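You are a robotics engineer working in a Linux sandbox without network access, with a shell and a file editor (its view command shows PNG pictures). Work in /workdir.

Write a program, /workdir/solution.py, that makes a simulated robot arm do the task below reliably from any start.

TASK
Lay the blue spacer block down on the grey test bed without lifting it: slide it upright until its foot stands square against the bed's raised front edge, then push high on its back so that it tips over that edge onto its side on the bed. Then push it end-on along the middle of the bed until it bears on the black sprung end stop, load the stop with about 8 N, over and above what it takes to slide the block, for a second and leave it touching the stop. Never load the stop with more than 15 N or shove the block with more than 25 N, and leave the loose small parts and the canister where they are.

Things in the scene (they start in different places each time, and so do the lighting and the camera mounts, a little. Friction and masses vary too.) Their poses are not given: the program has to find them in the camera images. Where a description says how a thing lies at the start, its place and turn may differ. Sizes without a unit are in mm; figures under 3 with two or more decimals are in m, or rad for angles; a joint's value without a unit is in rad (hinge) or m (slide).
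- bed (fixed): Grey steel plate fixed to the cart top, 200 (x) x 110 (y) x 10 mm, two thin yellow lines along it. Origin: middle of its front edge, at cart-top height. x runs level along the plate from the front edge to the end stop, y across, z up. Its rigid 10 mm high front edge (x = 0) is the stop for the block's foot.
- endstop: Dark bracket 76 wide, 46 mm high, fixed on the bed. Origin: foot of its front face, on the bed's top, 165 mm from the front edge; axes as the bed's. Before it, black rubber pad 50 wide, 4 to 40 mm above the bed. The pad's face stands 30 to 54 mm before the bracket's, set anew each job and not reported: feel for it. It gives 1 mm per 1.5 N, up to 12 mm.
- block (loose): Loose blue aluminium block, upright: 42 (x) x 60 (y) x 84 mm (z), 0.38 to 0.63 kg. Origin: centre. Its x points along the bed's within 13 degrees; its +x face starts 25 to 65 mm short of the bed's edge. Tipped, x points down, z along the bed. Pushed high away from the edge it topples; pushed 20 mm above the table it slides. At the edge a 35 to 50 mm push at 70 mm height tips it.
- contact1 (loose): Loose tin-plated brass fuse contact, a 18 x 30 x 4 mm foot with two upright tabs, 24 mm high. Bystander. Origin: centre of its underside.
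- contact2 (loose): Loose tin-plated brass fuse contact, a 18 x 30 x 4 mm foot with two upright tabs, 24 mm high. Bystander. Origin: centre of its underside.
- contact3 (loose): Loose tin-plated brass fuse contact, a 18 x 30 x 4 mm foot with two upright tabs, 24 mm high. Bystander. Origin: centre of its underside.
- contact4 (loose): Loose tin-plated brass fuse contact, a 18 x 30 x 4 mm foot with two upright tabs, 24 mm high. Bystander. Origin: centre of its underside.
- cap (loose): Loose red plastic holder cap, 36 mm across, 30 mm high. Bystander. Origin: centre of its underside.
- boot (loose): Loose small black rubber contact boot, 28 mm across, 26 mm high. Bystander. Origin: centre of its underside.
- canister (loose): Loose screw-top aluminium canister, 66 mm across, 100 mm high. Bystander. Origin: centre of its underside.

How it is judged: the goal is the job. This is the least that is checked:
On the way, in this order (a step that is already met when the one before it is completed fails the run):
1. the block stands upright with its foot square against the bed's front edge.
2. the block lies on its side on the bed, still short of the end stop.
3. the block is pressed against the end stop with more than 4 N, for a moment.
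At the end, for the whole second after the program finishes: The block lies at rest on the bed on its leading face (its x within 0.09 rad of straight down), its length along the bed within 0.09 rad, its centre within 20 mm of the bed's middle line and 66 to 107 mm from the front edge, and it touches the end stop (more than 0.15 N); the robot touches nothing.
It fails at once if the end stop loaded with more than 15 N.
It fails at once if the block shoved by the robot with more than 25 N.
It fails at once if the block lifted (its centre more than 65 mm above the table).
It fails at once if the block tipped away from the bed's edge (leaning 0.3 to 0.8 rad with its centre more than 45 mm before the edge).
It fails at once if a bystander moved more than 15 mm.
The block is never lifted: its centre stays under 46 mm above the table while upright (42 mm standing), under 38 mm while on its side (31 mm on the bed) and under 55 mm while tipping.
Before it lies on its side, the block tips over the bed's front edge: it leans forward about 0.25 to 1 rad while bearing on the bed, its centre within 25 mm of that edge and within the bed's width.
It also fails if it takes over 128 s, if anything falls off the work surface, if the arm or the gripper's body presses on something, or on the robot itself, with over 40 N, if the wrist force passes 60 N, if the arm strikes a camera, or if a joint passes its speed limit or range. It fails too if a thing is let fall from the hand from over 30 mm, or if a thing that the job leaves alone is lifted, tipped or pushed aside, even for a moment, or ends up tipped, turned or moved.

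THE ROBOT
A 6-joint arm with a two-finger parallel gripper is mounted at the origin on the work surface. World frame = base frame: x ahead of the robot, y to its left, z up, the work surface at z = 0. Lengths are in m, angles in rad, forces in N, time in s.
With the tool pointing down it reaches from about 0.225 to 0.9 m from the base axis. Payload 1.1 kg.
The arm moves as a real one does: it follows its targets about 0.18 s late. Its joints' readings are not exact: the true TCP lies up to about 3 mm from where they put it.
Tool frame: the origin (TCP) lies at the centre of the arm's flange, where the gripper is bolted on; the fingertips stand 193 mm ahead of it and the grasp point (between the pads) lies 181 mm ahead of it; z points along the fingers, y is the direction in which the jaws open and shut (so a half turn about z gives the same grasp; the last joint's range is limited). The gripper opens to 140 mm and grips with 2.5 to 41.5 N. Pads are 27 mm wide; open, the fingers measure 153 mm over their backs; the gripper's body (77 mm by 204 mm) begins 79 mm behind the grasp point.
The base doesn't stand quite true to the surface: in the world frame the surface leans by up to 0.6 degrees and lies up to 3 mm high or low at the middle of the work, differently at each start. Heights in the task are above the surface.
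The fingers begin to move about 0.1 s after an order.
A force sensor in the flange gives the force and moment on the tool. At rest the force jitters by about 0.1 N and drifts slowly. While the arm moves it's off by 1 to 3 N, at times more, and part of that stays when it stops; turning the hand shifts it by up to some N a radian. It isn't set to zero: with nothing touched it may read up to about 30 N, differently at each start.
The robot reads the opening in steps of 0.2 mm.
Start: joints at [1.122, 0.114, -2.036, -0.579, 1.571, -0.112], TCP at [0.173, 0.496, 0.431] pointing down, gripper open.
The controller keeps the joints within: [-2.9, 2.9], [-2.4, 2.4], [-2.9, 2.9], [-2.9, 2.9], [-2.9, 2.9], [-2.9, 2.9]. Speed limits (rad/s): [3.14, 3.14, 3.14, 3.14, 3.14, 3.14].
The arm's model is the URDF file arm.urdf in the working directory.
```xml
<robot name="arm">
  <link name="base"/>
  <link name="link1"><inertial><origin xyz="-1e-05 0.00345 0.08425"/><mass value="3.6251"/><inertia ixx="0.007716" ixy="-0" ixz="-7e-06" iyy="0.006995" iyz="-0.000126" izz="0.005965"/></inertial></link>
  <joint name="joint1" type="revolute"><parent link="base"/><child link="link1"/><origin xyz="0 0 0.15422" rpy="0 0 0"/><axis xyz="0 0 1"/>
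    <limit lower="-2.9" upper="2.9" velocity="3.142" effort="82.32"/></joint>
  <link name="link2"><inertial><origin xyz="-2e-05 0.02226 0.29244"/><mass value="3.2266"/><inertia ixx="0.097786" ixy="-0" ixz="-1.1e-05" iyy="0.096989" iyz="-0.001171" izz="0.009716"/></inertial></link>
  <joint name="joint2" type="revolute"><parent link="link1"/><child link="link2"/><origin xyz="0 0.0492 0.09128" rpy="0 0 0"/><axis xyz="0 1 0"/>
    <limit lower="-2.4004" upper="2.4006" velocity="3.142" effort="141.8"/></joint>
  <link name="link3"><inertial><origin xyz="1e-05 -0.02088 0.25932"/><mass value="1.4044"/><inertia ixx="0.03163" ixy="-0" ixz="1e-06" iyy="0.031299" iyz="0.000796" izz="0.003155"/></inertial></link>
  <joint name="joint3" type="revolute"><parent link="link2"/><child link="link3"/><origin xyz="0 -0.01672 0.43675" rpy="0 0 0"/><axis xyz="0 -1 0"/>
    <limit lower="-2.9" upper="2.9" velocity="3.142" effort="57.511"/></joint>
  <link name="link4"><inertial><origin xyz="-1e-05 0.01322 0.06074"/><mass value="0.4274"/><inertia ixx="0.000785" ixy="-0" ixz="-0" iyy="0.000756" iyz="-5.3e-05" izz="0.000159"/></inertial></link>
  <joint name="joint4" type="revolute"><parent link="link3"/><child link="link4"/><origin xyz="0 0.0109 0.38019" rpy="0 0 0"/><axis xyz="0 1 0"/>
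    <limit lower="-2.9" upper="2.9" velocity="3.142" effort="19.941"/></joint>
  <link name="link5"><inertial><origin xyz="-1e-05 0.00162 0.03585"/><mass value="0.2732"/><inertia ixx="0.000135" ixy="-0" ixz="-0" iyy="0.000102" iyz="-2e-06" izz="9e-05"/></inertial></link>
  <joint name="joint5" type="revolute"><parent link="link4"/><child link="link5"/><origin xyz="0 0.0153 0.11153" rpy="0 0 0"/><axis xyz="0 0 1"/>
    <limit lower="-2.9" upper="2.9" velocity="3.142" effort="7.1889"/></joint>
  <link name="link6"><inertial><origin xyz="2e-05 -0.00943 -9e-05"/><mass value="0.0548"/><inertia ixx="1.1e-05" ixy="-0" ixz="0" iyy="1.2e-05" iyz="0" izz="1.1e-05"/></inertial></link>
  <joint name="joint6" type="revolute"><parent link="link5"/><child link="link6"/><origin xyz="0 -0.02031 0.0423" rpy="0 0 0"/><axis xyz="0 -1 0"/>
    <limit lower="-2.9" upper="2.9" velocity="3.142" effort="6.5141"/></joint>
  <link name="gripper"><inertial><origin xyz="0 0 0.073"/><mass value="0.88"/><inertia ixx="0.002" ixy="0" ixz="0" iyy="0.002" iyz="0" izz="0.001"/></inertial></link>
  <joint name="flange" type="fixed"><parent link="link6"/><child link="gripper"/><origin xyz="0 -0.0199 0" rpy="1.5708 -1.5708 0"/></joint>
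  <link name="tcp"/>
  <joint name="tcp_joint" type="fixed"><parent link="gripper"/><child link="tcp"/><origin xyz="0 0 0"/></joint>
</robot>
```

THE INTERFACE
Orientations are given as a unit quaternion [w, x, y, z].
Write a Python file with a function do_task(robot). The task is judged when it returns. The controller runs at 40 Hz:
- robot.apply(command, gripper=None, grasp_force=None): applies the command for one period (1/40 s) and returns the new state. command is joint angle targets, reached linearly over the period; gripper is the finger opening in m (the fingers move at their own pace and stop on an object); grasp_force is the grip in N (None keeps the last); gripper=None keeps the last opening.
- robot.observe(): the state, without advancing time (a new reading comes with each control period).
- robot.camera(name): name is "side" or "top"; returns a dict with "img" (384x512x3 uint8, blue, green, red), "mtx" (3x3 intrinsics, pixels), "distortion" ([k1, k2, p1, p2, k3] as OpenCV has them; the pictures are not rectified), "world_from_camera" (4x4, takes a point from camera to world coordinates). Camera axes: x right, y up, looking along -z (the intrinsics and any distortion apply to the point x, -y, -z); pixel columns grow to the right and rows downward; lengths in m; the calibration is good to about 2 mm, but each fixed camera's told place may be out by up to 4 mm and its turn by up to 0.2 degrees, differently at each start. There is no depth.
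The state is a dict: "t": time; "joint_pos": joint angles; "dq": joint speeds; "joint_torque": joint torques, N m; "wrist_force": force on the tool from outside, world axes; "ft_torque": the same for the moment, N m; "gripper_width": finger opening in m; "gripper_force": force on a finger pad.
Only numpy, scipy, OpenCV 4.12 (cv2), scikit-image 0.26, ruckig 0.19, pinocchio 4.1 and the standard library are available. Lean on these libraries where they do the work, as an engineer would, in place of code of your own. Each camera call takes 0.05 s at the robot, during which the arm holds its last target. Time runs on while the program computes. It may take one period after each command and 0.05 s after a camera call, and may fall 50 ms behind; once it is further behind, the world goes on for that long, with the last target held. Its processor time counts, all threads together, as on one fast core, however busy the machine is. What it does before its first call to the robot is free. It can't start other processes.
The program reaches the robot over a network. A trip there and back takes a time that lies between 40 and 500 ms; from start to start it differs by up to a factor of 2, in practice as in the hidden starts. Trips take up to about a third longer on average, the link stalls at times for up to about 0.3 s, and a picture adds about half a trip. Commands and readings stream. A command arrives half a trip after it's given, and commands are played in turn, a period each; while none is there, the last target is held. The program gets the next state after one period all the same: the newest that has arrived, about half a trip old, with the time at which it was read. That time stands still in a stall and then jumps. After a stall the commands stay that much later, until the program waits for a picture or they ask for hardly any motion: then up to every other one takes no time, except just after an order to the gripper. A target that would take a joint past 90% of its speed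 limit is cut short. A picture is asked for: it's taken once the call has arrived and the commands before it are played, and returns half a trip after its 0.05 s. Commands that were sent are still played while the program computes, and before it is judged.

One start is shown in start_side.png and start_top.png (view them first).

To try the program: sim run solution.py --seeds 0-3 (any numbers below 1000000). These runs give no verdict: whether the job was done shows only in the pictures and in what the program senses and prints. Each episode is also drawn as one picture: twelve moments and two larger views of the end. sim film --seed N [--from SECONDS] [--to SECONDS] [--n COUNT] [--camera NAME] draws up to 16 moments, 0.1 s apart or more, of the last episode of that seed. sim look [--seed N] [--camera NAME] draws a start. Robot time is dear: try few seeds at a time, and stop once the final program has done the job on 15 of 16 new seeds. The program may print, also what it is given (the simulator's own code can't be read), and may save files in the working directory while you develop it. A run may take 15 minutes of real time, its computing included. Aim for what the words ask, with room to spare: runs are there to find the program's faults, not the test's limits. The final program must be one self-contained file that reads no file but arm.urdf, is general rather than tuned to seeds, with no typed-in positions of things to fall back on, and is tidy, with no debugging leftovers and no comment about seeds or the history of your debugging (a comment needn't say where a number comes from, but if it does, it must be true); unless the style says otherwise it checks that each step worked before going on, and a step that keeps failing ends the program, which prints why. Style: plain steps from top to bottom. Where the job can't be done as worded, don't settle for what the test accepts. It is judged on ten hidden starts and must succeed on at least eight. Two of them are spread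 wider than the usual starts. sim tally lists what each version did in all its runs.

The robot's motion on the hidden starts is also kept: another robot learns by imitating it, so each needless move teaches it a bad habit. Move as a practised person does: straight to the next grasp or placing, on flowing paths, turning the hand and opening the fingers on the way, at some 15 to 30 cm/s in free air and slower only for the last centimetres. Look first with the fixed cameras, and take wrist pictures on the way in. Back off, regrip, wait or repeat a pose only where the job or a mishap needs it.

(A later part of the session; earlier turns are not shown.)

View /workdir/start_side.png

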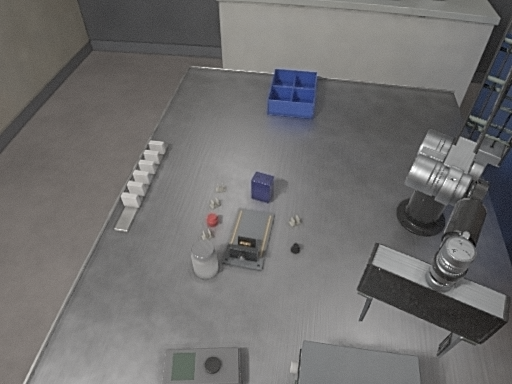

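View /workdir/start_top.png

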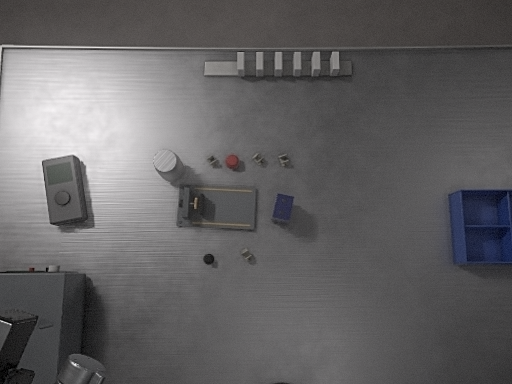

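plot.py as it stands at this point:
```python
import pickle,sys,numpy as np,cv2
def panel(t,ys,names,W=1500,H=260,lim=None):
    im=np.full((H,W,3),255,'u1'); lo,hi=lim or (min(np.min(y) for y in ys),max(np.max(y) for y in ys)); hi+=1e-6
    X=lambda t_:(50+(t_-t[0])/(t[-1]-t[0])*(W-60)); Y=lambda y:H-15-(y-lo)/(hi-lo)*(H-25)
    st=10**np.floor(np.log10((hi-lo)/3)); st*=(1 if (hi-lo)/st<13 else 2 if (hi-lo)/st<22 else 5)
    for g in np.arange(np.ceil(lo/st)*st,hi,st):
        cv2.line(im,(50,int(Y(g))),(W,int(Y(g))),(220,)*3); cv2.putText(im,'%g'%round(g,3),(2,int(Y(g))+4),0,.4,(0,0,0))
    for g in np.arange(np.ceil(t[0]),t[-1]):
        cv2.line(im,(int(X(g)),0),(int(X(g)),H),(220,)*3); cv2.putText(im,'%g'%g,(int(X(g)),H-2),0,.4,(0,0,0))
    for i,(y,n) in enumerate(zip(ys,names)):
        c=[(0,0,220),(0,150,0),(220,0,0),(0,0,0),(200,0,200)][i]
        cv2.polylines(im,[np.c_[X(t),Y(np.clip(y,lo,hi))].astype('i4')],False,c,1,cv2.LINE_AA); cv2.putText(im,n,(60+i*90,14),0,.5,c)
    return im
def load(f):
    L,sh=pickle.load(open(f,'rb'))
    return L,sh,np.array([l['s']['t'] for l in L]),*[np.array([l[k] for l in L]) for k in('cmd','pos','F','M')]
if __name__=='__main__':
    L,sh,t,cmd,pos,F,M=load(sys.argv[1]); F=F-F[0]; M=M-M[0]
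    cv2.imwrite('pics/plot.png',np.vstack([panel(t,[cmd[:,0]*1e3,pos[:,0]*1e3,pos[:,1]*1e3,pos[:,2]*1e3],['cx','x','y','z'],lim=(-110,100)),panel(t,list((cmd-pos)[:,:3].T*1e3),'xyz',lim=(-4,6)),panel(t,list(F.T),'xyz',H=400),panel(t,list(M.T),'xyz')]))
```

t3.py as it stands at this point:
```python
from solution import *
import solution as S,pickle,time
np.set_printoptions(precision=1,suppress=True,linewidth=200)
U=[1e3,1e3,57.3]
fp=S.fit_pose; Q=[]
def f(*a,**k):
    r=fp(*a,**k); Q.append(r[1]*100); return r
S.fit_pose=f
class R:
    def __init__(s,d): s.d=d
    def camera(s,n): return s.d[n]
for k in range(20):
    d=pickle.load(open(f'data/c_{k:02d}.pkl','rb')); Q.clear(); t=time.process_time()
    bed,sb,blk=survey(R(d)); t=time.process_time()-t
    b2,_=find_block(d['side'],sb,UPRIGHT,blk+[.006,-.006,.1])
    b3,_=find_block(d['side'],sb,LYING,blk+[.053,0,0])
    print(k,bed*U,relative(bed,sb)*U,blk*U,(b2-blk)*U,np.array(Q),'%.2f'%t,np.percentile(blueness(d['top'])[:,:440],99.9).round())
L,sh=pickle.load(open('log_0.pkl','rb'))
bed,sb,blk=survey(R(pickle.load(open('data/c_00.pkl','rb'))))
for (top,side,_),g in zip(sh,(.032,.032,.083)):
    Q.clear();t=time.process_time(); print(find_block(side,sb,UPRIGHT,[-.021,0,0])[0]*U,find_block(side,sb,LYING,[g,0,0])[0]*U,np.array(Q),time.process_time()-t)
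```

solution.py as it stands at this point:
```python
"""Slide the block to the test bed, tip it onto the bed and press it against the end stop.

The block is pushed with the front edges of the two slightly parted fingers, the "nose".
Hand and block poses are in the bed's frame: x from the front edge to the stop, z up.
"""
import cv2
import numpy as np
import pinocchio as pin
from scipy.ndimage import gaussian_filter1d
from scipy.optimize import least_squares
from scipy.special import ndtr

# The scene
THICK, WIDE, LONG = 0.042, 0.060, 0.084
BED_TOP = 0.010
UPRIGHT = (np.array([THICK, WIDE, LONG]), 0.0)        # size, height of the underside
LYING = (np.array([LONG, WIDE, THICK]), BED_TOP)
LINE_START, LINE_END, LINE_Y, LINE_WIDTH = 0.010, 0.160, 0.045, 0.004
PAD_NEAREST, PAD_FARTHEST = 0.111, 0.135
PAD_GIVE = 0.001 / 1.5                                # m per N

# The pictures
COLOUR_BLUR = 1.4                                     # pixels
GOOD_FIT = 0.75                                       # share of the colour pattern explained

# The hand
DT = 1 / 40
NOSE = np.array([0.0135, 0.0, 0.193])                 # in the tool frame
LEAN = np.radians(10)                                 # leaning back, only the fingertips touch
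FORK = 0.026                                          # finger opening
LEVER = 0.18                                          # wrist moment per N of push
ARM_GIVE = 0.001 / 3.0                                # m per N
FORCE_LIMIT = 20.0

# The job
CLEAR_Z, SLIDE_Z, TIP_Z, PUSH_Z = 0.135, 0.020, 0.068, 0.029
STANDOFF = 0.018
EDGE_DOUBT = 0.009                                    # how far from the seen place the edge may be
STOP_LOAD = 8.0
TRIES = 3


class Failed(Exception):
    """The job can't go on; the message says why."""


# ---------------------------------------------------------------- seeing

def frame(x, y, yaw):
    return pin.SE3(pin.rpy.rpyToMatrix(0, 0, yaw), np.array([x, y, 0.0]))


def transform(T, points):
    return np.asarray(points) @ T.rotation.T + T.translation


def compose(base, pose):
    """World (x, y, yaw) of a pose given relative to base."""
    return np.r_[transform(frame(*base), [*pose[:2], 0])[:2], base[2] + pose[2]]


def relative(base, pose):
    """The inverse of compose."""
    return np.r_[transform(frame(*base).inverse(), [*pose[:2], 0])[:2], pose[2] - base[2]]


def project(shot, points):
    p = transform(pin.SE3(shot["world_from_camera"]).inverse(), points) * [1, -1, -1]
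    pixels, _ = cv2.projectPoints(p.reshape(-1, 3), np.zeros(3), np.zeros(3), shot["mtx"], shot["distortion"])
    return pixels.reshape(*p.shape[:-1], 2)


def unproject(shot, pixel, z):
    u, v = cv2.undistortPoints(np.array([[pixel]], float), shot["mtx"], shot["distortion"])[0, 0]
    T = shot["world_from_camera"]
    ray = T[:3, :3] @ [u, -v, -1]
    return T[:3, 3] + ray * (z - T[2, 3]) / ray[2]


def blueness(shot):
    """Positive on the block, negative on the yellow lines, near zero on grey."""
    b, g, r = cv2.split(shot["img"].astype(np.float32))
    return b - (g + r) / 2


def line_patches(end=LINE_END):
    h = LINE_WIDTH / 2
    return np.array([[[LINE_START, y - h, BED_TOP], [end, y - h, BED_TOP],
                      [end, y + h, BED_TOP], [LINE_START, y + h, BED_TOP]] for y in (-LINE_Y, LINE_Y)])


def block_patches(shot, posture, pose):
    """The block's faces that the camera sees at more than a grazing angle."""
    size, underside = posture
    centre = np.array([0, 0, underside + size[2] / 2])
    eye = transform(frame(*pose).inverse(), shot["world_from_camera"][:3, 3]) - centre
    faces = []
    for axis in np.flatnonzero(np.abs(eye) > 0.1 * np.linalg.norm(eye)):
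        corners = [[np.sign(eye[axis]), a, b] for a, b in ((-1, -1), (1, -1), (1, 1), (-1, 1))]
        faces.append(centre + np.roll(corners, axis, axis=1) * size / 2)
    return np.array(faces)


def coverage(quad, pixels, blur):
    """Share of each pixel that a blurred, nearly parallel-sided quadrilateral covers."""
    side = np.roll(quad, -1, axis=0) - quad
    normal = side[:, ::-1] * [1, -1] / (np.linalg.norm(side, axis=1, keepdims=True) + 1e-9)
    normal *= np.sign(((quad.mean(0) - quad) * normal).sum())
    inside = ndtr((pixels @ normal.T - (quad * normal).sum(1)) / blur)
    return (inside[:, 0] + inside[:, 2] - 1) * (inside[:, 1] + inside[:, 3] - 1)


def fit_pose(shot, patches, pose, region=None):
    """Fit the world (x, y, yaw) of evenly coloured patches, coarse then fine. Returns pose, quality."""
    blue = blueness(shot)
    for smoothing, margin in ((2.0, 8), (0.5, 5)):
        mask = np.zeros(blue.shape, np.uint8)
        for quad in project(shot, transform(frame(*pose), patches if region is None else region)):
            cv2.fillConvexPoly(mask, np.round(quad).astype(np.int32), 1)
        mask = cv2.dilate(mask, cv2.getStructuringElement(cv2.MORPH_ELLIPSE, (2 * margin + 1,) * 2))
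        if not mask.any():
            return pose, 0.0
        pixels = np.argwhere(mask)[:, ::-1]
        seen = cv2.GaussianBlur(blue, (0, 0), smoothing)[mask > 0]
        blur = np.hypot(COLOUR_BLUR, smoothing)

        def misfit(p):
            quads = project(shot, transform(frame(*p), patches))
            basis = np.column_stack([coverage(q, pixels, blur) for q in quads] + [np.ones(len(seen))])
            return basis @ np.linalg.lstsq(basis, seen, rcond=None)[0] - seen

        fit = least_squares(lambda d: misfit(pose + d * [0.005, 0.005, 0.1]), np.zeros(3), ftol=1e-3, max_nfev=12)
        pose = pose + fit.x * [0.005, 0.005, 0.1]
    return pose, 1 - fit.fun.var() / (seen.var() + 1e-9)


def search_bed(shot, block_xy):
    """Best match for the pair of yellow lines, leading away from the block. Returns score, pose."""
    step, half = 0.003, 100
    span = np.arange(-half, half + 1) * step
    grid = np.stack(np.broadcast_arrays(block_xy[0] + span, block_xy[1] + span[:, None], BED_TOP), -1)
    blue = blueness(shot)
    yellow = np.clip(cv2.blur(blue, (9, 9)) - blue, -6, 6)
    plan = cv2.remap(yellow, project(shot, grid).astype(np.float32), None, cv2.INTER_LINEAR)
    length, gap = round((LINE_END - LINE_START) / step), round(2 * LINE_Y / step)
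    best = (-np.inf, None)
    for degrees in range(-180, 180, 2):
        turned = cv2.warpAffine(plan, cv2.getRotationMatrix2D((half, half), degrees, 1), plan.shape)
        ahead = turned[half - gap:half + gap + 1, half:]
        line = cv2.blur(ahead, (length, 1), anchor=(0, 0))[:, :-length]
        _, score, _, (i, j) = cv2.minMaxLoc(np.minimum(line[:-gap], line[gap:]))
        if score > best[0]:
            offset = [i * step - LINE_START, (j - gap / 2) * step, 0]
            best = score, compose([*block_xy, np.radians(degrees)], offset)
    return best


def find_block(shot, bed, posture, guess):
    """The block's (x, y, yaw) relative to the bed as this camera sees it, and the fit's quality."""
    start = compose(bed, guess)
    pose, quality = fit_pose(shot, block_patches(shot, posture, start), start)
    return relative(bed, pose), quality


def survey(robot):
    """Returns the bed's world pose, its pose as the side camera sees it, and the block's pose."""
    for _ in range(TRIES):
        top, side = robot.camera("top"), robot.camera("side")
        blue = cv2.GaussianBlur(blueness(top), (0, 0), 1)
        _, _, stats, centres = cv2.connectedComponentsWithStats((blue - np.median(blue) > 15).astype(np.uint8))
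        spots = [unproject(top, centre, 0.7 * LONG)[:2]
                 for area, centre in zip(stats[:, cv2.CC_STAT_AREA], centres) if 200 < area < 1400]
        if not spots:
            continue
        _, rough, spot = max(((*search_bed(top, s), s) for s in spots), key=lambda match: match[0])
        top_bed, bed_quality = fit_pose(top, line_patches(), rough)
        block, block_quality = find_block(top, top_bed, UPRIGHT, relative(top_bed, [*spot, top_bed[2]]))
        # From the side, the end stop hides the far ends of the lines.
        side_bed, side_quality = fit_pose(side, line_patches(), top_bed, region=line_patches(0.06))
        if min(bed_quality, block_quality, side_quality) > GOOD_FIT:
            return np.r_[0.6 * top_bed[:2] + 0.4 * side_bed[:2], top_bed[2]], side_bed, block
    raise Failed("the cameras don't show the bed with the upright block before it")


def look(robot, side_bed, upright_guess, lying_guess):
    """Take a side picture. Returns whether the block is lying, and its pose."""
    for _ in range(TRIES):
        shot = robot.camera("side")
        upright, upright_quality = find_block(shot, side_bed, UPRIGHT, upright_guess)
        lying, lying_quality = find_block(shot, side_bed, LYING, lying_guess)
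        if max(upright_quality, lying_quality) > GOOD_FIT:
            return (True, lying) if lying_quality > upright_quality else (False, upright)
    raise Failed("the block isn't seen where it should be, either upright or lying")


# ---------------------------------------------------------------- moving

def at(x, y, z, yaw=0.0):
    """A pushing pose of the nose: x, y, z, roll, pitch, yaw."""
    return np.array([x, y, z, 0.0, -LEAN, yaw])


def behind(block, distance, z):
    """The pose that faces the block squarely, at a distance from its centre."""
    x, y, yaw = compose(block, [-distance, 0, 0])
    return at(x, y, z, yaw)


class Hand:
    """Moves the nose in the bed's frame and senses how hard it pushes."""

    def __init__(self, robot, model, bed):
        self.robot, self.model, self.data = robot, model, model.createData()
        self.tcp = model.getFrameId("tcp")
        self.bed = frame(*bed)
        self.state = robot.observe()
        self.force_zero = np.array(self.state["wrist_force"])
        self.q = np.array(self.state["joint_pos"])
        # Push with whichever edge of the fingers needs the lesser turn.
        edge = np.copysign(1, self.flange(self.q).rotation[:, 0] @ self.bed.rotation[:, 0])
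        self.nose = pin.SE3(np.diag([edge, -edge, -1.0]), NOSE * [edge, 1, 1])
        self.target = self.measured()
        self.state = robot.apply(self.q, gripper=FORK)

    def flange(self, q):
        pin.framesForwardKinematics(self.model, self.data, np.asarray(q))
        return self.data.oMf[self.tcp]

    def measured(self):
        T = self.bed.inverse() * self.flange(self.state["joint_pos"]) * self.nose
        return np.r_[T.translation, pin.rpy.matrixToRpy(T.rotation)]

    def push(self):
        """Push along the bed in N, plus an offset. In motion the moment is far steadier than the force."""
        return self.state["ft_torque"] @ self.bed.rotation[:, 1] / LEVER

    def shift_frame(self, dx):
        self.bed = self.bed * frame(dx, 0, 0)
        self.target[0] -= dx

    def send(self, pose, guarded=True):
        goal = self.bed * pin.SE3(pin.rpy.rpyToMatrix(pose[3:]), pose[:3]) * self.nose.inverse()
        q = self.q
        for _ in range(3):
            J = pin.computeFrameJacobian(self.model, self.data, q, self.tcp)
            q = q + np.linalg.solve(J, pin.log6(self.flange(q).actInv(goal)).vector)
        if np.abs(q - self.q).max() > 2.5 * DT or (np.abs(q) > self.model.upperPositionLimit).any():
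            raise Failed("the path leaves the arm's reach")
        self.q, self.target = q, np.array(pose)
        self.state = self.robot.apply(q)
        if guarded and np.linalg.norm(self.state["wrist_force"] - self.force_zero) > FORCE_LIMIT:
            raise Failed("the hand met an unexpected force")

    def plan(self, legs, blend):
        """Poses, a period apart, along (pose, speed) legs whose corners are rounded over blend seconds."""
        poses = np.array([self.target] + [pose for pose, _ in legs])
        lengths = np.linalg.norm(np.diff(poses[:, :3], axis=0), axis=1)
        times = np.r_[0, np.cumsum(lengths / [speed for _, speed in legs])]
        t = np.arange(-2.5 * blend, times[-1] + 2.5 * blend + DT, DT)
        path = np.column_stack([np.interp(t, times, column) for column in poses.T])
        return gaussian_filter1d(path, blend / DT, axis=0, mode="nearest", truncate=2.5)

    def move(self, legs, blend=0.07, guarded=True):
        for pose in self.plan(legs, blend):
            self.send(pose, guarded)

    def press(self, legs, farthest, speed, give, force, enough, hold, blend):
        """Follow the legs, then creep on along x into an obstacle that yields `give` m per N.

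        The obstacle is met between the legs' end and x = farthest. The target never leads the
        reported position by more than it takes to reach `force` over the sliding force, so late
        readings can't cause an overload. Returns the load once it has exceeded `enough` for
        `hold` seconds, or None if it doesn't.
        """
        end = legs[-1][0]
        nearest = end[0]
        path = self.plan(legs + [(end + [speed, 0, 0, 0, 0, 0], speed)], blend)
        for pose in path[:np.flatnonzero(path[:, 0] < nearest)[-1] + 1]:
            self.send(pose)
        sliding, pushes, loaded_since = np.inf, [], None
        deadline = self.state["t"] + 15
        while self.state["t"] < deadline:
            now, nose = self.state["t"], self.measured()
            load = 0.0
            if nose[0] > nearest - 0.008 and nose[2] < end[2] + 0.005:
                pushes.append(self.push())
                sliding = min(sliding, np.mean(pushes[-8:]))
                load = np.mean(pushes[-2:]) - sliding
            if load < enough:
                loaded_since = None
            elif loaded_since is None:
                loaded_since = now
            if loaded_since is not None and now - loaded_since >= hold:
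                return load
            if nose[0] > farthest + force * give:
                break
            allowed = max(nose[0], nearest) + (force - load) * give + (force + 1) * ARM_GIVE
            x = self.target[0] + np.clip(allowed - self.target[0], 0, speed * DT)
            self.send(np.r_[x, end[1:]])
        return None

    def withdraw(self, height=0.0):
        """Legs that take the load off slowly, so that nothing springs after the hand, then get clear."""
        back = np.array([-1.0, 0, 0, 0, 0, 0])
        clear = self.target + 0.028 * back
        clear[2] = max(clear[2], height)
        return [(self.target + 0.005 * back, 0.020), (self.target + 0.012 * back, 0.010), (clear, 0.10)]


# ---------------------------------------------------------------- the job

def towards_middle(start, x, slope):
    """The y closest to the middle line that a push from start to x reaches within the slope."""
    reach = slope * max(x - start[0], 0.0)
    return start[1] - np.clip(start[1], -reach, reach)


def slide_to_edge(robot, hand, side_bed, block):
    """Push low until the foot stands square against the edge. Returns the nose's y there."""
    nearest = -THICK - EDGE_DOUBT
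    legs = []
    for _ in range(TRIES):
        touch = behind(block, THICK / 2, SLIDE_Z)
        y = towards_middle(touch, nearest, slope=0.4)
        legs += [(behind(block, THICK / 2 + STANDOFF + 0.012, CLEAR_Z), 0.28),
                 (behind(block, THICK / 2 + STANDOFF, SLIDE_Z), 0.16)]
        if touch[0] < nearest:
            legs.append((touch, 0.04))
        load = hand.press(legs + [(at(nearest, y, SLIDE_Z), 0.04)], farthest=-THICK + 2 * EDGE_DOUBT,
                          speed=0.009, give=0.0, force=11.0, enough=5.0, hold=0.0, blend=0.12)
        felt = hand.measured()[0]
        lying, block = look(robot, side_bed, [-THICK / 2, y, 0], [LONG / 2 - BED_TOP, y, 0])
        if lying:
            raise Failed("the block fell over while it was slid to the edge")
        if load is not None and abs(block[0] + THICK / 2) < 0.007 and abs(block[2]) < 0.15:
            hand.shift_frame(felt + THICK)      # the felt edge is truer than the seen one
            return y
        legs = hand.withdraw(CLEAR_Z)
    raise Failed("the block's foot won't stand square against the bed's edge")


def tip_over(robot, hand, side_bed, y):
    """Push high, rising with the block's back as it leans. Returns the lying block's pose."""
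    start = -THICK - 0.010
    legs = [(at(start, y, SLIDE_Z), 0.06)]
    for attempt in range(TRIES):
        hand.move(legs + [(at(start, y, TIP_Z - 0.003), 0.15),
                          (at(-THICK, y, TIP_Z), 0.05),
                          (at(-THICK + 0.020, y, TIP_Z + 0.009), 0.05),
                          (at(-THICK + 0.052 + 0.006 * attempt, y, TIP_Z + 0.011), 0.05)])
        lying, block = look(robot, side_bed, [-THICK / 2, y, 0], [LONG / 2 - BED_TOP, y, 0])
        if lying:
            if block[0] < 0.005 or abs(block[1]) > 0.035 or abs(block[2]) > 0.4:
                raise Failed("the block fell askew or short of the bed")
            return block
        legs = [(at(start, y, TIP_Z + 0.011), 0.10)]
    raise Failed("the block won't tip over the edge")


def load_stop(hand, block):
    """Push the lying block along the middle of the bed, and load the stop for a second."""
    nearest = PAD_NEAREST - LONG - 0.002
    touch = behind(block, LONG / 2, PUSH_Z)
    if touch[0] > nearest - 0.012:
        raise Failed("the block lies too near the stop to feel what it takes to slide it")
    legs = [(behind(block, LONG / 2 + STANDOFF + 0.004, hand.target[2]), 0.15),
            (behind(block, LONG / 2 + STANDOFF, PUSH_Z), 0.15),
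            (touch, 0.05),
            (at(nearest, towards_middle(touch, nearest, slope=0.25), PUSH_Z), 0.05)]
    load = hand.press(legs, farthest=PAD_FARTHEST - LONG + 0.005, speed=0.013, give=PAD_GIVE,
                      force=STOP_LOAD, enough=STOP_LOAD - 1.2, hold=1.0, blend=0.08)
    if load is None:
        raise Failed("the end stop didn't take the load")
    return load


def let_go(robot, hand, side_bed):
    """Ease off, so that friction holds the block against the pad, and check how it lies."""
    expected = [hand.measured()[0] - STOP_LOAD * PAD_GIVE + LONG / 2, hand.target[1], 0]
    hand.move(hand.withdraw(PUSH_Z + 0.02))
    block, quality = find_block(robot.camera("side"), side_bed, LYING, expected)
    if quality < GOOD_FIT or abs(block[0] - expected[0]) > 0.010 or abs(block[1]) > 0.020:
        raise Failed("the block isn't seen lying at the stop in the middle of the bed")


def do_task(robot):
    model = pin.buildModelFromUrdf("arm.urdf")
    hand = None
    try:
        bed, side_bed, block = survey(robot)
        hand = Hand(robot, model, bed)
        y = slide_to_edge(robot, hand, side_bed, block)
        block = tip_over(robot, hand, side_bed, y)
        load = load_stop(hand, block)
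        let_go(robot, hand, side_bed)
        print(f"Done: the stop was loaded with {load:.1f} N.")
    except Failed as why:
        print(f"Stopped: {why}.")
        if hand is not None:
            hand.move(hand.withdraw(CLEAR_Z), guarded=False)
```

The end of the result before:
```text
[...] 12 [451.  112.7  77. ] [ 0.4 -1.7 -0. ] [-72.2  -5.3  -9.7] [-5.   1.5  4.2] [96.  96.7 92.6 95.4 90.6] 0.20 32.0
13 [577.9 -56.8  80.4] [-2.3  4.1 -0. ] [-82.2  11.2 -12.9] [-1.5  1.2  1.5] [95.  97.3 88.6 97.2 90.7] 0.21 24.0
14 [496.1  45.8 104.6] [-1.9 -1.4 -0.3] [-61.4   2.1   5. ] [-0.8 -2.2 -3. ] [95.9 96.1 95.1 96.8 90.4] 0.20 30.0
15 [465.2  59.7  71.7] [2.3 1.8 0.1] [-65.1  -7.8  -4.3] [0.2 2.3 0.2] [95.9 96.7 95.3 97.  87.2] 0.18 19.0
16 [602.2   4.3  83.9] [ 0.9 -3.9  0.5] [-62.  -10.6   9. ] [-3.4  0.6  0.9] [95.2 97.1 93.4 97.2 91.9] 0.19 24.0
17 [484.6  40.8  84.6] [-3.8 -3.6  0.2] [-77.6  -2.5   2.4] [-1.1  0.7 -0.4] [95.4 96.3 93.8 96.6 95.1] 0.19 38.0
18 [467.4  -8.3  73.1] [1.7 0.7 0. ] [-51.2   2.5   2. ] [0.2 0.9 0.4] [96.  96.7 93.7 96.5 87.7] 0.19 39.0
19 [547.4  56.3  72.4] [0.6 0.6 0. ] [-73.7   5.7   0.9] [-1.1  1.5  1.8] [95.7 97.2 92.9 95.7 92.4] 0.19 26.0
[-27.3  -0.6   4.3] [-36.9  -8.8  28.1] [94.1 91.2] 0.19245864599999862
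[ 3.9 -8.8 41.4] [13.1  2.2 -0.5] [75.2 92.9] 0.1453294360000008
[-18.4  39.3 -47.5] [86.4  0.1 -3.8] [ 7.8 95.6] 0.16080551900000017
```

```bash
cd /workdir; python3 - <<'E'
s=open('solution.py').read()
def rep(a,b):
    global s
    assert s.count(a)==1,a
    s=s.replace(a,b)
rep('''LYING = (np''','''AT_EDGE = (np.array([THICK, WIDE, LONG - BED_TOP]), BED_TOP)    # the bed hides the foot
LYING = (np''')
rep('''        blue = cv2.GaussianBlur(blueness(top), (0, 0), 1)
        _, _, stats, centres = cv2.connectedComponentsWithStats((blue - np.median(blue) > 15).astype(np.uint8))
''','''        tint = cv2.GaussianBlur(blueness(top) / (top["img"].mean(axis=2) + 15), (0, 0), 1)
        _, _, stats, centres = cv2.connectedComponentsWithStats((tint - np.median(tint) > 0.15).astype(np.uint8))
''')
a=s.index('def look('); b=s.index('# ---------------------------------------------------------------- moving')
s=s[:a]+s[b:]
rep('''        lying, block = look(robot, side_bed, [-THICK / 2, y, 0], [LONG / 2 - BED_TOP, y, 0])
        if lying:
            raise Failed("the block fell over while it was slid to the edge")
''','''        block, quality = find_block(robot.camera("side"), side_bed, AT_EDGE, [-THICK / 2, y, 0])
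        if quality < GOOD_FIT or block[0] > -0.005 or abs(block[2]) > 0.5:
            raise Failed("the block isn't seen upright before the bed after the slide")
''')
rep('''        lying, block = look(robot, side_bed, [-THICK / 2, y, 0], [LONG / 2 - BED_TOP, y, 0])
        if lying:
            if block[0] < 0.005 or abs(block[1]) > 0.035 or abs(block[2]) > 0.4:
                raise Failed("the block fell askew or short of the bed")
            return block
''','''        shot = robot.camera("side")
        block, quality = find_block(shot, side_bed, LYING, [0.018, y, 0])
        if quality > GOOD_FIT and block[0] > -0.005 and abs(block[1]) < 0.035 and abs(block[2]) < 0.4:
            return block
        block, quality = find_block(shot, side_bed, AT_EDGE, [-THICK / 2, y, 0])
        if quality < GOOD_FIT or abs(block[2]) > 0.3:
            raise Failed("the block is seen neither lying on the bed nor upright at its edge")
''')
open('solution.py','w').write(s)
E
sed -i 's/sb,UPRIGHT,\[-.021/sb,AT_EDGE,[-.021/; s/np.percentile(blueness(d\[.top.\])\[:,:440\],99.9).round()/(lambda x:(np.percentile(x[:,:440],99.9)-np.median(x)).round(2))(blueness(d["top"])\/(d["top"]["img"].mean(2)+15))/' t3.py; OMP_NUM_THREADS=1 python3 t3.py
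cat > dev_tail.py <<'E'

# ---- dev logging
import pickle, os
LOG=[]; SH=[]
_send=Hand.send
def send(self,pose,guarded=True):
    try: _send(self,pose,guarded)
    finally:
        s=self.state
        LOG.append(dict(tag=TAG[0],cmd=self.target.copy(),pos=self.measured(),F=self.bed.rotation.T@s['wrist_force'],M=self.bed.rotation.T@s['ft_torque'],s=s))
Hand.send=send
TAG=['']
_fb=find_block
def find_block(shot,bed,posture,guess):
    r=_fb(shot,bed,posture,guess); SH.append((shot,bed,posture,guess,r))
    print(TAG[0],'block',(r[0]*[1e3,1e3,57.3]).round(1),'guess',(np.array(guess)*[1e3,1e3,57.3]).round(1),'q%.2f'%r[1]); return r
_sf=Hand.shift_frame
def sf(self,dx): print('edge shift %.1f'%(dx*1e3)); _sf(self,dx)
Hand.shift_frame=sf
def wrap(n):
    f=globals()[n]
    def g(*a):
        TAG[0]=n; return f(*a)
    globals()[n]=g
for n in('slide_to_edge','tip_over','load_stop','let_go'): wrap(n)
_do=do_task
def do_task(robot):
    try: _do(robot)
    finally:
        f='logs/l_%d_%d.pkl'%(len(os.listdir('logs')),np.random.default_rng().integers(1000)); print(f)
        pickle.dump((LOG,SH),open(f,'wb'))
E
mkdir -p logs; cat solution.py dev_tail.py > dev.py; sim run dev.py --seeds 1-3
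```

```text
0 [585.3 -82.7  70.4] [ 0.3  3.6 -0. ] [-55.9  10.2   4.9] [-0.9  0.9  1.8] [95.1 96.2 90.  97.1 93.6] 0.38 0.41
1 [629.1  48.8 107.9] [-3.  -1.7  0.3] [-73.4  -1.6  -2.9] [-0.8 -0.4  1.2] [95.2 97.3 95.1 97.2 97.7] 0.34 0.37
2 [614.1 -40.1  73.4] [ 3.7  0.9 -0.5] [-64.9   6.4 -11.1] [1.  0.9 0.6] [94.8 97.4 87.6 96.1 87.7] 0.21 0.45
3 [561.3  26.2  93.3] [ 2.7  0.5 -0.1] [-80.2  -0.1  -9.6] [-3.1 -0.1  0.8] [93.5 96.7 95.7 97.9 96. ] 0.19 0.38
4 [510.  -23.1  73. ] [-2.9 -0.4  0.5] [-62.9  -3.2  -8.2] [ 0.   1.3 -5. ] [95.5 96.1 93.9 97.5 80. ] 0.19 0.29
5 [510.  -17.2  81.1] [ 2.9 -0.3  0.1] [-82.2  -2.5 -11.7] [1.  1.4 1.9] [95.5 96.4 93.2 96.9 91.5] 0.19 0.42
6 [641.3  43.8  85. ] [ 0.6 -1.  -0.2] [-50.6   3.3  -4.5] [ 0.3  0.6 -2.3] [95.7 96.5 93.8 95.8 88.1] 0.20 0.3
7 [564.  120.7  78.9] [2.  0.3 0.2] [-75.8  10.3   8.8] [-0.9 -0.2 -1. ] [94.4 97.3 94.5 97.9 92.5] 0.20 0.33
8 [651.9 -47.9 101.5] [-0.1  1.   0.2] [-53.5  -1.9  -3.9] [-0.4 -0.1  3.5] [94.8 96.5 94.9 97.4 86.6] 0.21 0.37
9 [482.2  65.4 101. ] [ 5.7  1.7 -0.1] [-58.7  10.1  10. ] [-2.5 -2.7  1.2] [95.7 96.8 94.7 97.4 95.4] 0.19 0.4
10 [501.7 -59.6  75.7] [3.2 2.  0.3] [-66.   -9.2   7.4] [-1.5  1.8  1. ] [94.9 95.1 92.5 96.4 95.7] 0.20 0.4
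11 [510.9  81.8  71.2] [ 2.6 -4.1 -0.2] [-78.6  11.1  -8.9] [-0.1 -0.4 -4.4] [95.7 96.9 93.8 97.4 79.4] 0.20 0.39
12 [451.  112.7  77. ] [ 0.4 -1.7 -0. ] [-72.2  -5.3  -9.7] [-5.   1.5  4.2] [96.  96.7 92.6 95.4 90.6] 0.20 0.4
13 [577.9 -56.8  80.4] [-2.3  4.1 -0. ] [-82.2  11.2 -12.9] [-1.5  1.2  1.5] [95.  97.3 88.6 97.2 90.7] 0.22 0.32
14 [496.1  45.8 104.6] [-1.9 -1.4 -0.3] [-61.4   2.1   5. ] [-0.8 -2.2 -3. ] [95.9 96.1 95.1 96.8 90.4] 0.20 0.31
15 [465.2  59.7  71.7] [2.3 1.8 0.1] [-65.1  -7.8  -4.3] [0.2 2.3 0.2] [95.9 96.7 95.3 97.  87.2] 0.18 0.21
16 [602.2   4.3  83.9] [ 0.9 -3.9  0.5] [-62.  -10.6   9. ] [-3.4  0.6  0.9] [95.2 97.1 93.4 97.2 91.9] 0.19 0.38
17 [484.6  40.8  84.6] [-3.8 -3.6  0.2] [-77.6  -2.5   2.4] [-1.1  0.7 -0.4] [95.4 96.3 93.8 96.6 95.1] 0.20 0.35
18 [467.4  -8.3  73.1] [1.7 0.7 0. ] [-51.2   2.5   2. ] [0.2 0.9 0.4] [96.  96.7 93.7 96.5 87.7] 0.19 0.34
19 [547.4  56.3  72.4] [0.6 0.6 0. ] [-73.7   5.7   0.9] [-1.1  1.5  1.8] [95.7 97.2 92.9 95.7 92.4] 0.19 0.36
[-22.6   2.    4.7] [-36.9  -8.8  28.1] [96.7 91.2] 0.1859788249999994
[ 7.6 -6.7 42. ] [13.1  2.2 -0.5] [73.2 92.9] 0.15194703699999934
[-21.4  39.7 -48.7] [86.4  0.1 -3.8] [ 8.3 95.6] 0.13370862699999897
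seed 1: ran (19.81 s, 0.2 s of it while the program computed)
  peaks (forces smoothed over 0.04 s; joint_speed as a share of its limit): {'wrist_N': 8.28, 'joint_speed': 0.28}
  printed:
     block [-73.4  -1.6  -2.9] guess [-75.4  -2.    0. ] q0.97
    slide_to_edge block [-21.5  -1.2  -0.1] guess [-21.   0.   0.] q0.98
    edge shift -3.8
    tip_over block [14.7 -0.9 -0.4] guess [18.  0.  0.] q0.94
    let_go block [75.4 -1.2 -0.6] guess [72.1  0.   0. ] q0.93
    Done: the stop was loaded with 8.5 N.
    logs/l_1_243.pkl
seed 2: ran (19.74 s, 0.2 s of it while the program computed)
  peaks (forces smoothed over 0.04 s; joint_speed as a share of its limit): {'wrist_N': 12.07, 'joint_speed': 0.23}
  printed:
     block [-64.9   6.4 -11.1] guess [-66.1   2.4   0. ] q0.97
    slide_to_edge block [-23.5  -0.4   1.9] guess [-21.   0.   0.] q0.98
    edge shift -3.4
    tip_over block [12.1 -0.5  2.2] guess [18.  0.  0.] q0.96
    let_go block [84.1 -0.6 -3.3] guess [81.9  0.   0. ] q0.95
    Done: the stop was loaded with 8.2 N.
    logs/l_0_381.pkl
seed 3: ran (23.45 s, 0.22 s of it while the program computed)
  peaks (forces smoothed over 0.04 s; joint_speed as a share of its limit): {'wrist_N': 10.06, 'joint_speed': 0.26}
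  printed:
     block [-80.2  -0.1  -9.6] guess [-82.4  -2.    0. ] q0.97
    slide_to_edge block [-23.6  -0.9   0.5] guess [-21.   0.   0.] q0.98
    edge shift 1.4
    tip_over block [12.8 -0.2  1.1] guess [18.  0.  0.] q0.95
    let_go block [89.8  2.1  0.1] guess [87.3  0.   0. ] q0.94
    Done: the stop was loaded with 8.5 N.
    logs/l_2_730.pkl
seed 1 drawn, picture: /workdir/pics/film_25_1.png
seed 2 drawn, picture: /workdir/pics/film_25_2.png
seed 3 drawn, picture: /workdir/pics/film_25_3.png
3 run
```

```bash
cd /workdir; python3 plot.py logs/l_2_730.pkl; cp pics/plot.png pics/plot3.png; python3 plot.py logs/l_1_243.pkl
```

View /workdir/pics/plot3.png

View /workdir/pics/plot.png

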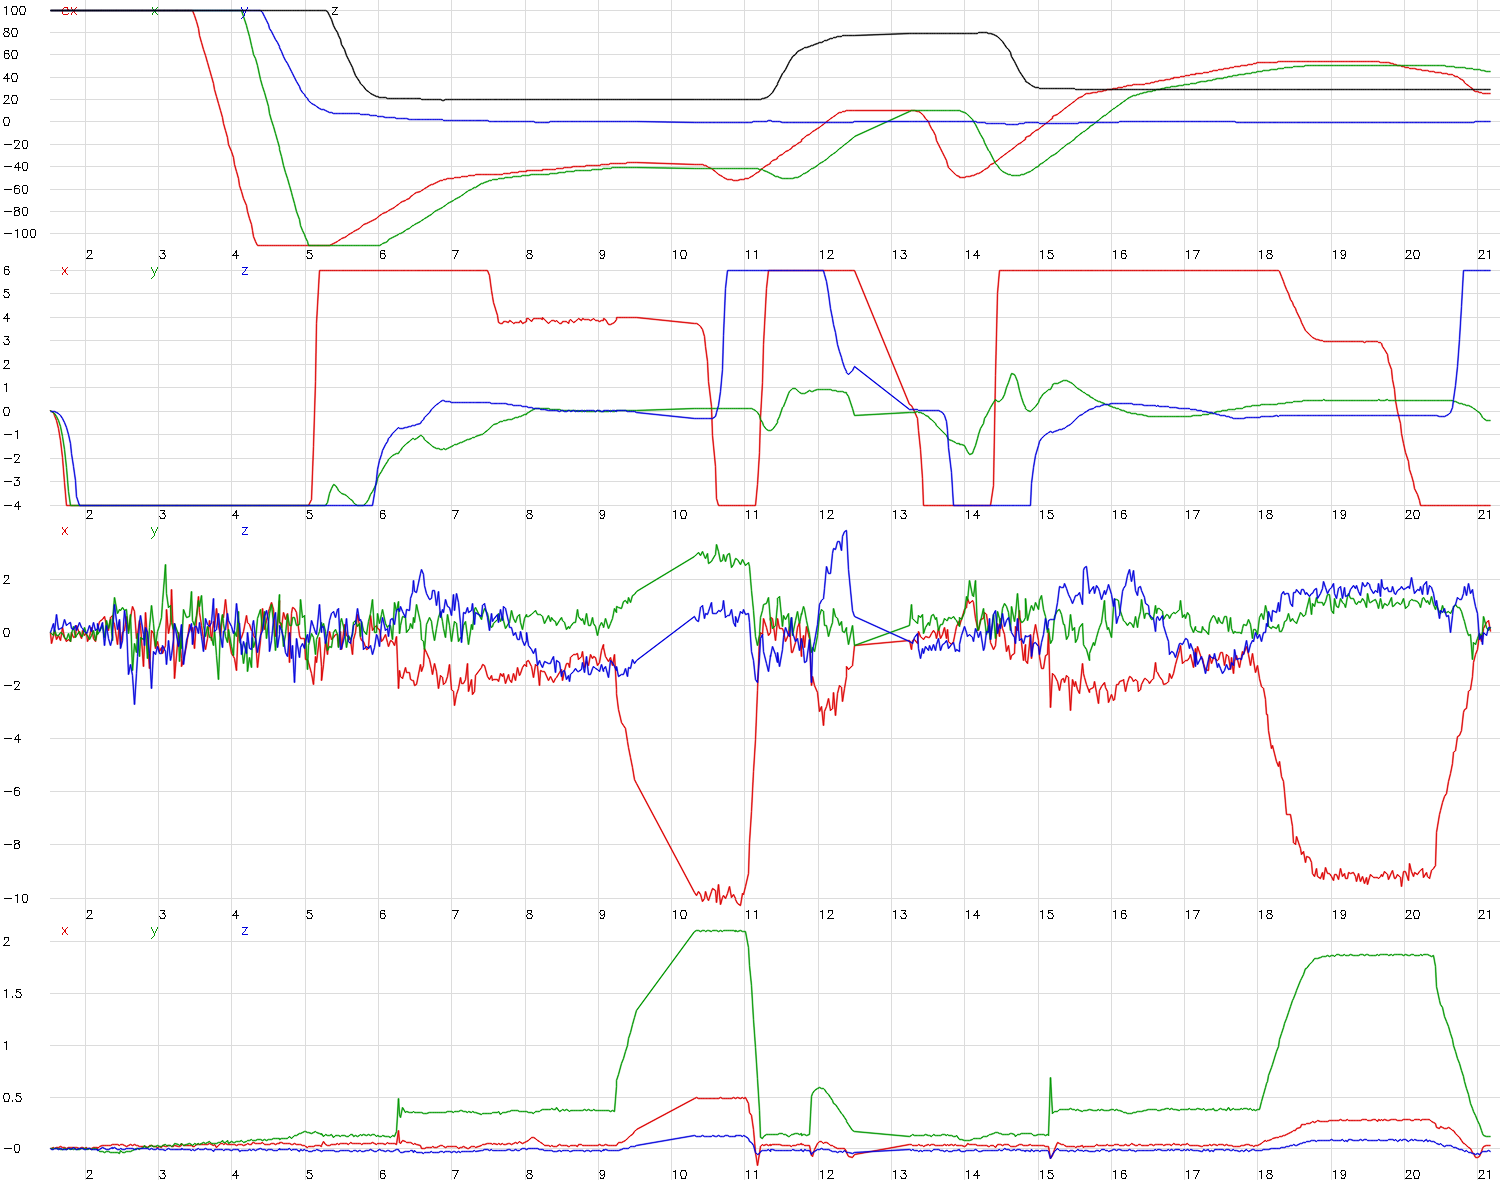

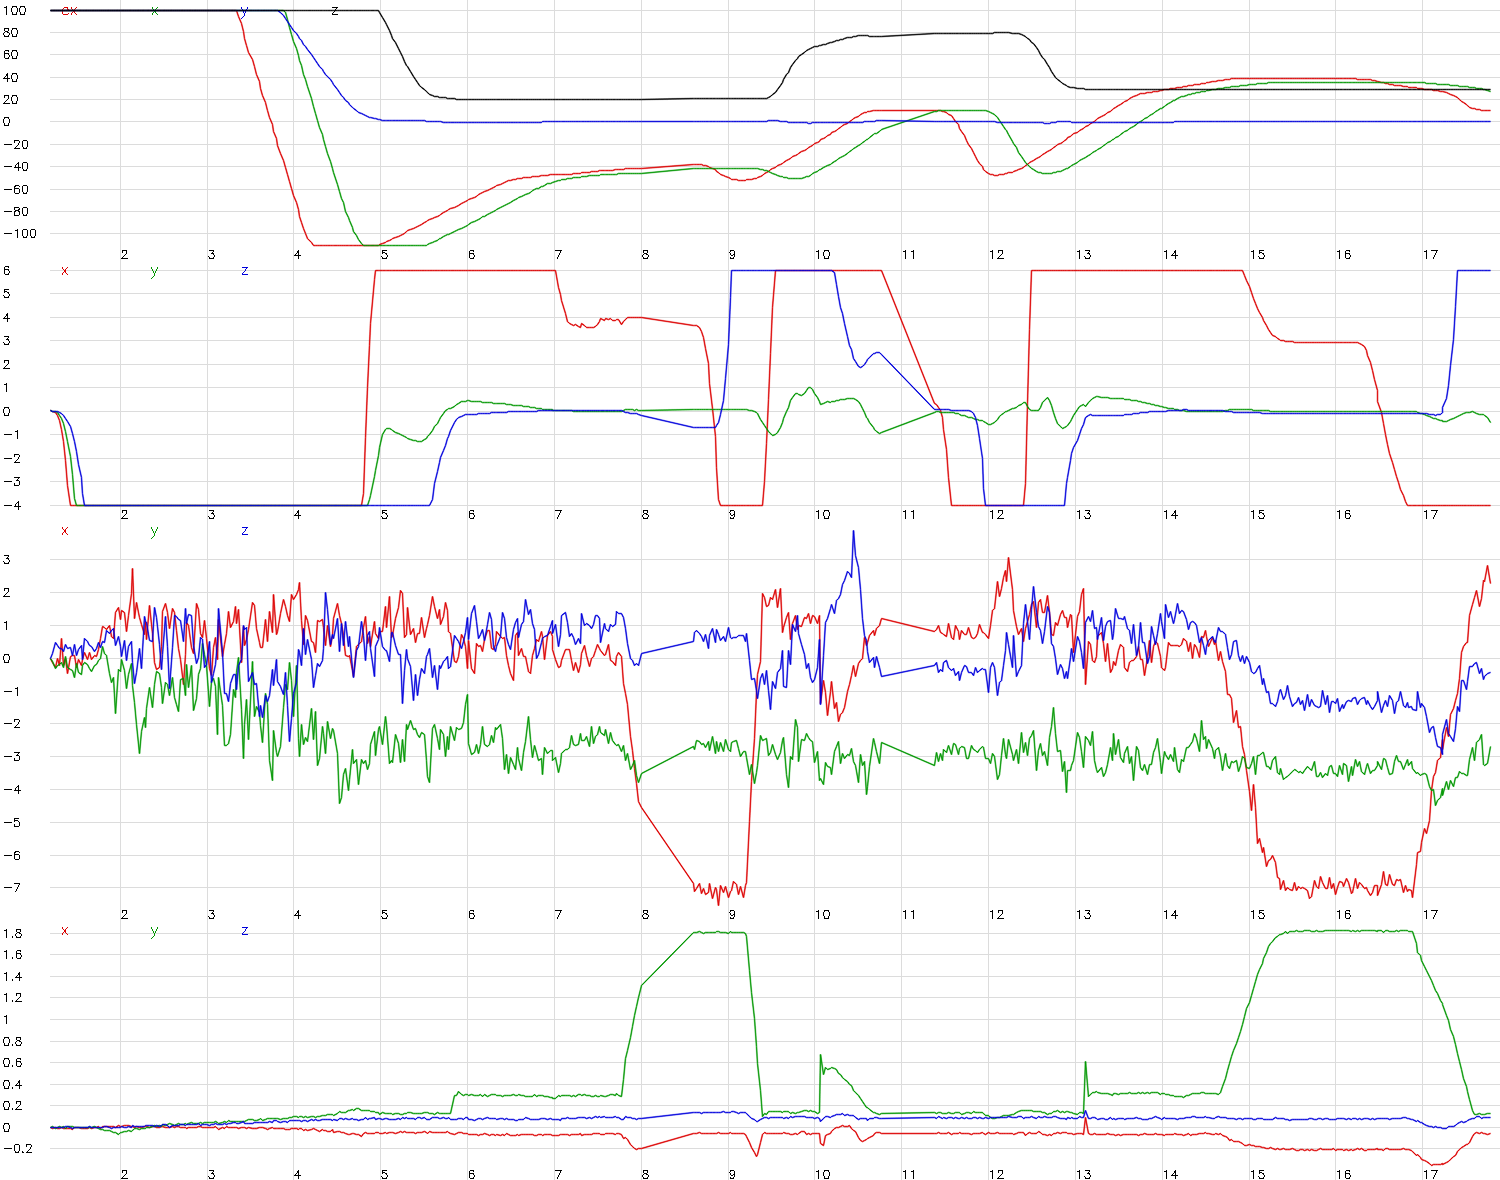

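```bash
cd /workdir; cat > met.py <<'E'
from plot import *
import glob
for f in sys.argv[1:]:
    L,sh,t,cmd,pos,F,M=load(f); tag=np.array([l['tag'] for l in L])
    i=np.where(tag=='load_stop')[0]
    if not len(i): print(f,'no load'); continue
    h=i[-12:]; xh=pos[h,0].mean()
    sl=i[(pos[i,0]>xh-.013)&(pos[i,0]<xh-.007)&(pos[i,2]<.035)]
    m0=M[sl,1].mean(); dm=M[h,1].mean()-m0
    r=i[(M[i,1]-m0>.1*dm)&(M[i,1]-m0<.6*dm)&(pos[i,0]>xh-.007)]
    k=np.polyfit(M[r,1]-m0,pos[r,0],1)[1]
    fr=i[(pos[i,2]>.04)]; mf=np.median(M[fr,1])
    on=np.where((M[:,1]-m0>dm*7/8)&np.isin(tag,['load_stop','let_go'])&(pos[:,0]>.02))[0]
    tp=tag=='tip_over'; e=tag=='slide_to_edge'
    print(f,'compr %.2f mm=%.1f N  dF %.1f  dM/.19 %.1f peak %.1f dFz %.1f slide %.1f N hold %.2f s pad %.0f lag %.2f edgeN %.1f'%((xh-k)*1e3,(xh-k)*1500,F[sl,0].mean()-F[h,0].mean(),dm/.19,(M[on,1].max()-m0)/.19,F[h,2].mean()-F[sl,2].mean(),(m0-mf)/.19,t[on[-1]]-t[on[0]],k*1e3+84,t[np.argmax(pos[:,0]<.1)]-t[np.argmax(cmd[:,0]<.1)],(M[tp,1].max()-mf)/.19))
E
python3 met.py logs/*; sim film --seed 1 --from 10.0 --to 11.5 --n 16 --camera side
```

```text
logs/l_0_381.pkl compr 5.31 mm=8.0 N  dF 7.6  dM/.19 7.6 peak 7.6 dFz 3.8 slide 1.3 N hold 1.65 s pad 124 lag 0.45 edgeN 9.7
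logs/l_1_243.pkl compr 5.43 mm=8.1 N  dF 7.4  dM/.19 8.0 peak 8.0 dFz -2.2 slide 0.9 N hold 1.70 s pad 114 lag 0.54 edgeN 8.9
logs/l_2_730.pkl compr 5.46 mm=8.2 N  dF 8.3  dM/.19 7.8 peak 7.9 dFz 2.7 slide 1.3 N hold 1.80 s pad 129 lag 0.67 edgeN 10.4
picture: /workdir/pics/part_0_1.png
```

View /workdir/pics/part_0_1.png

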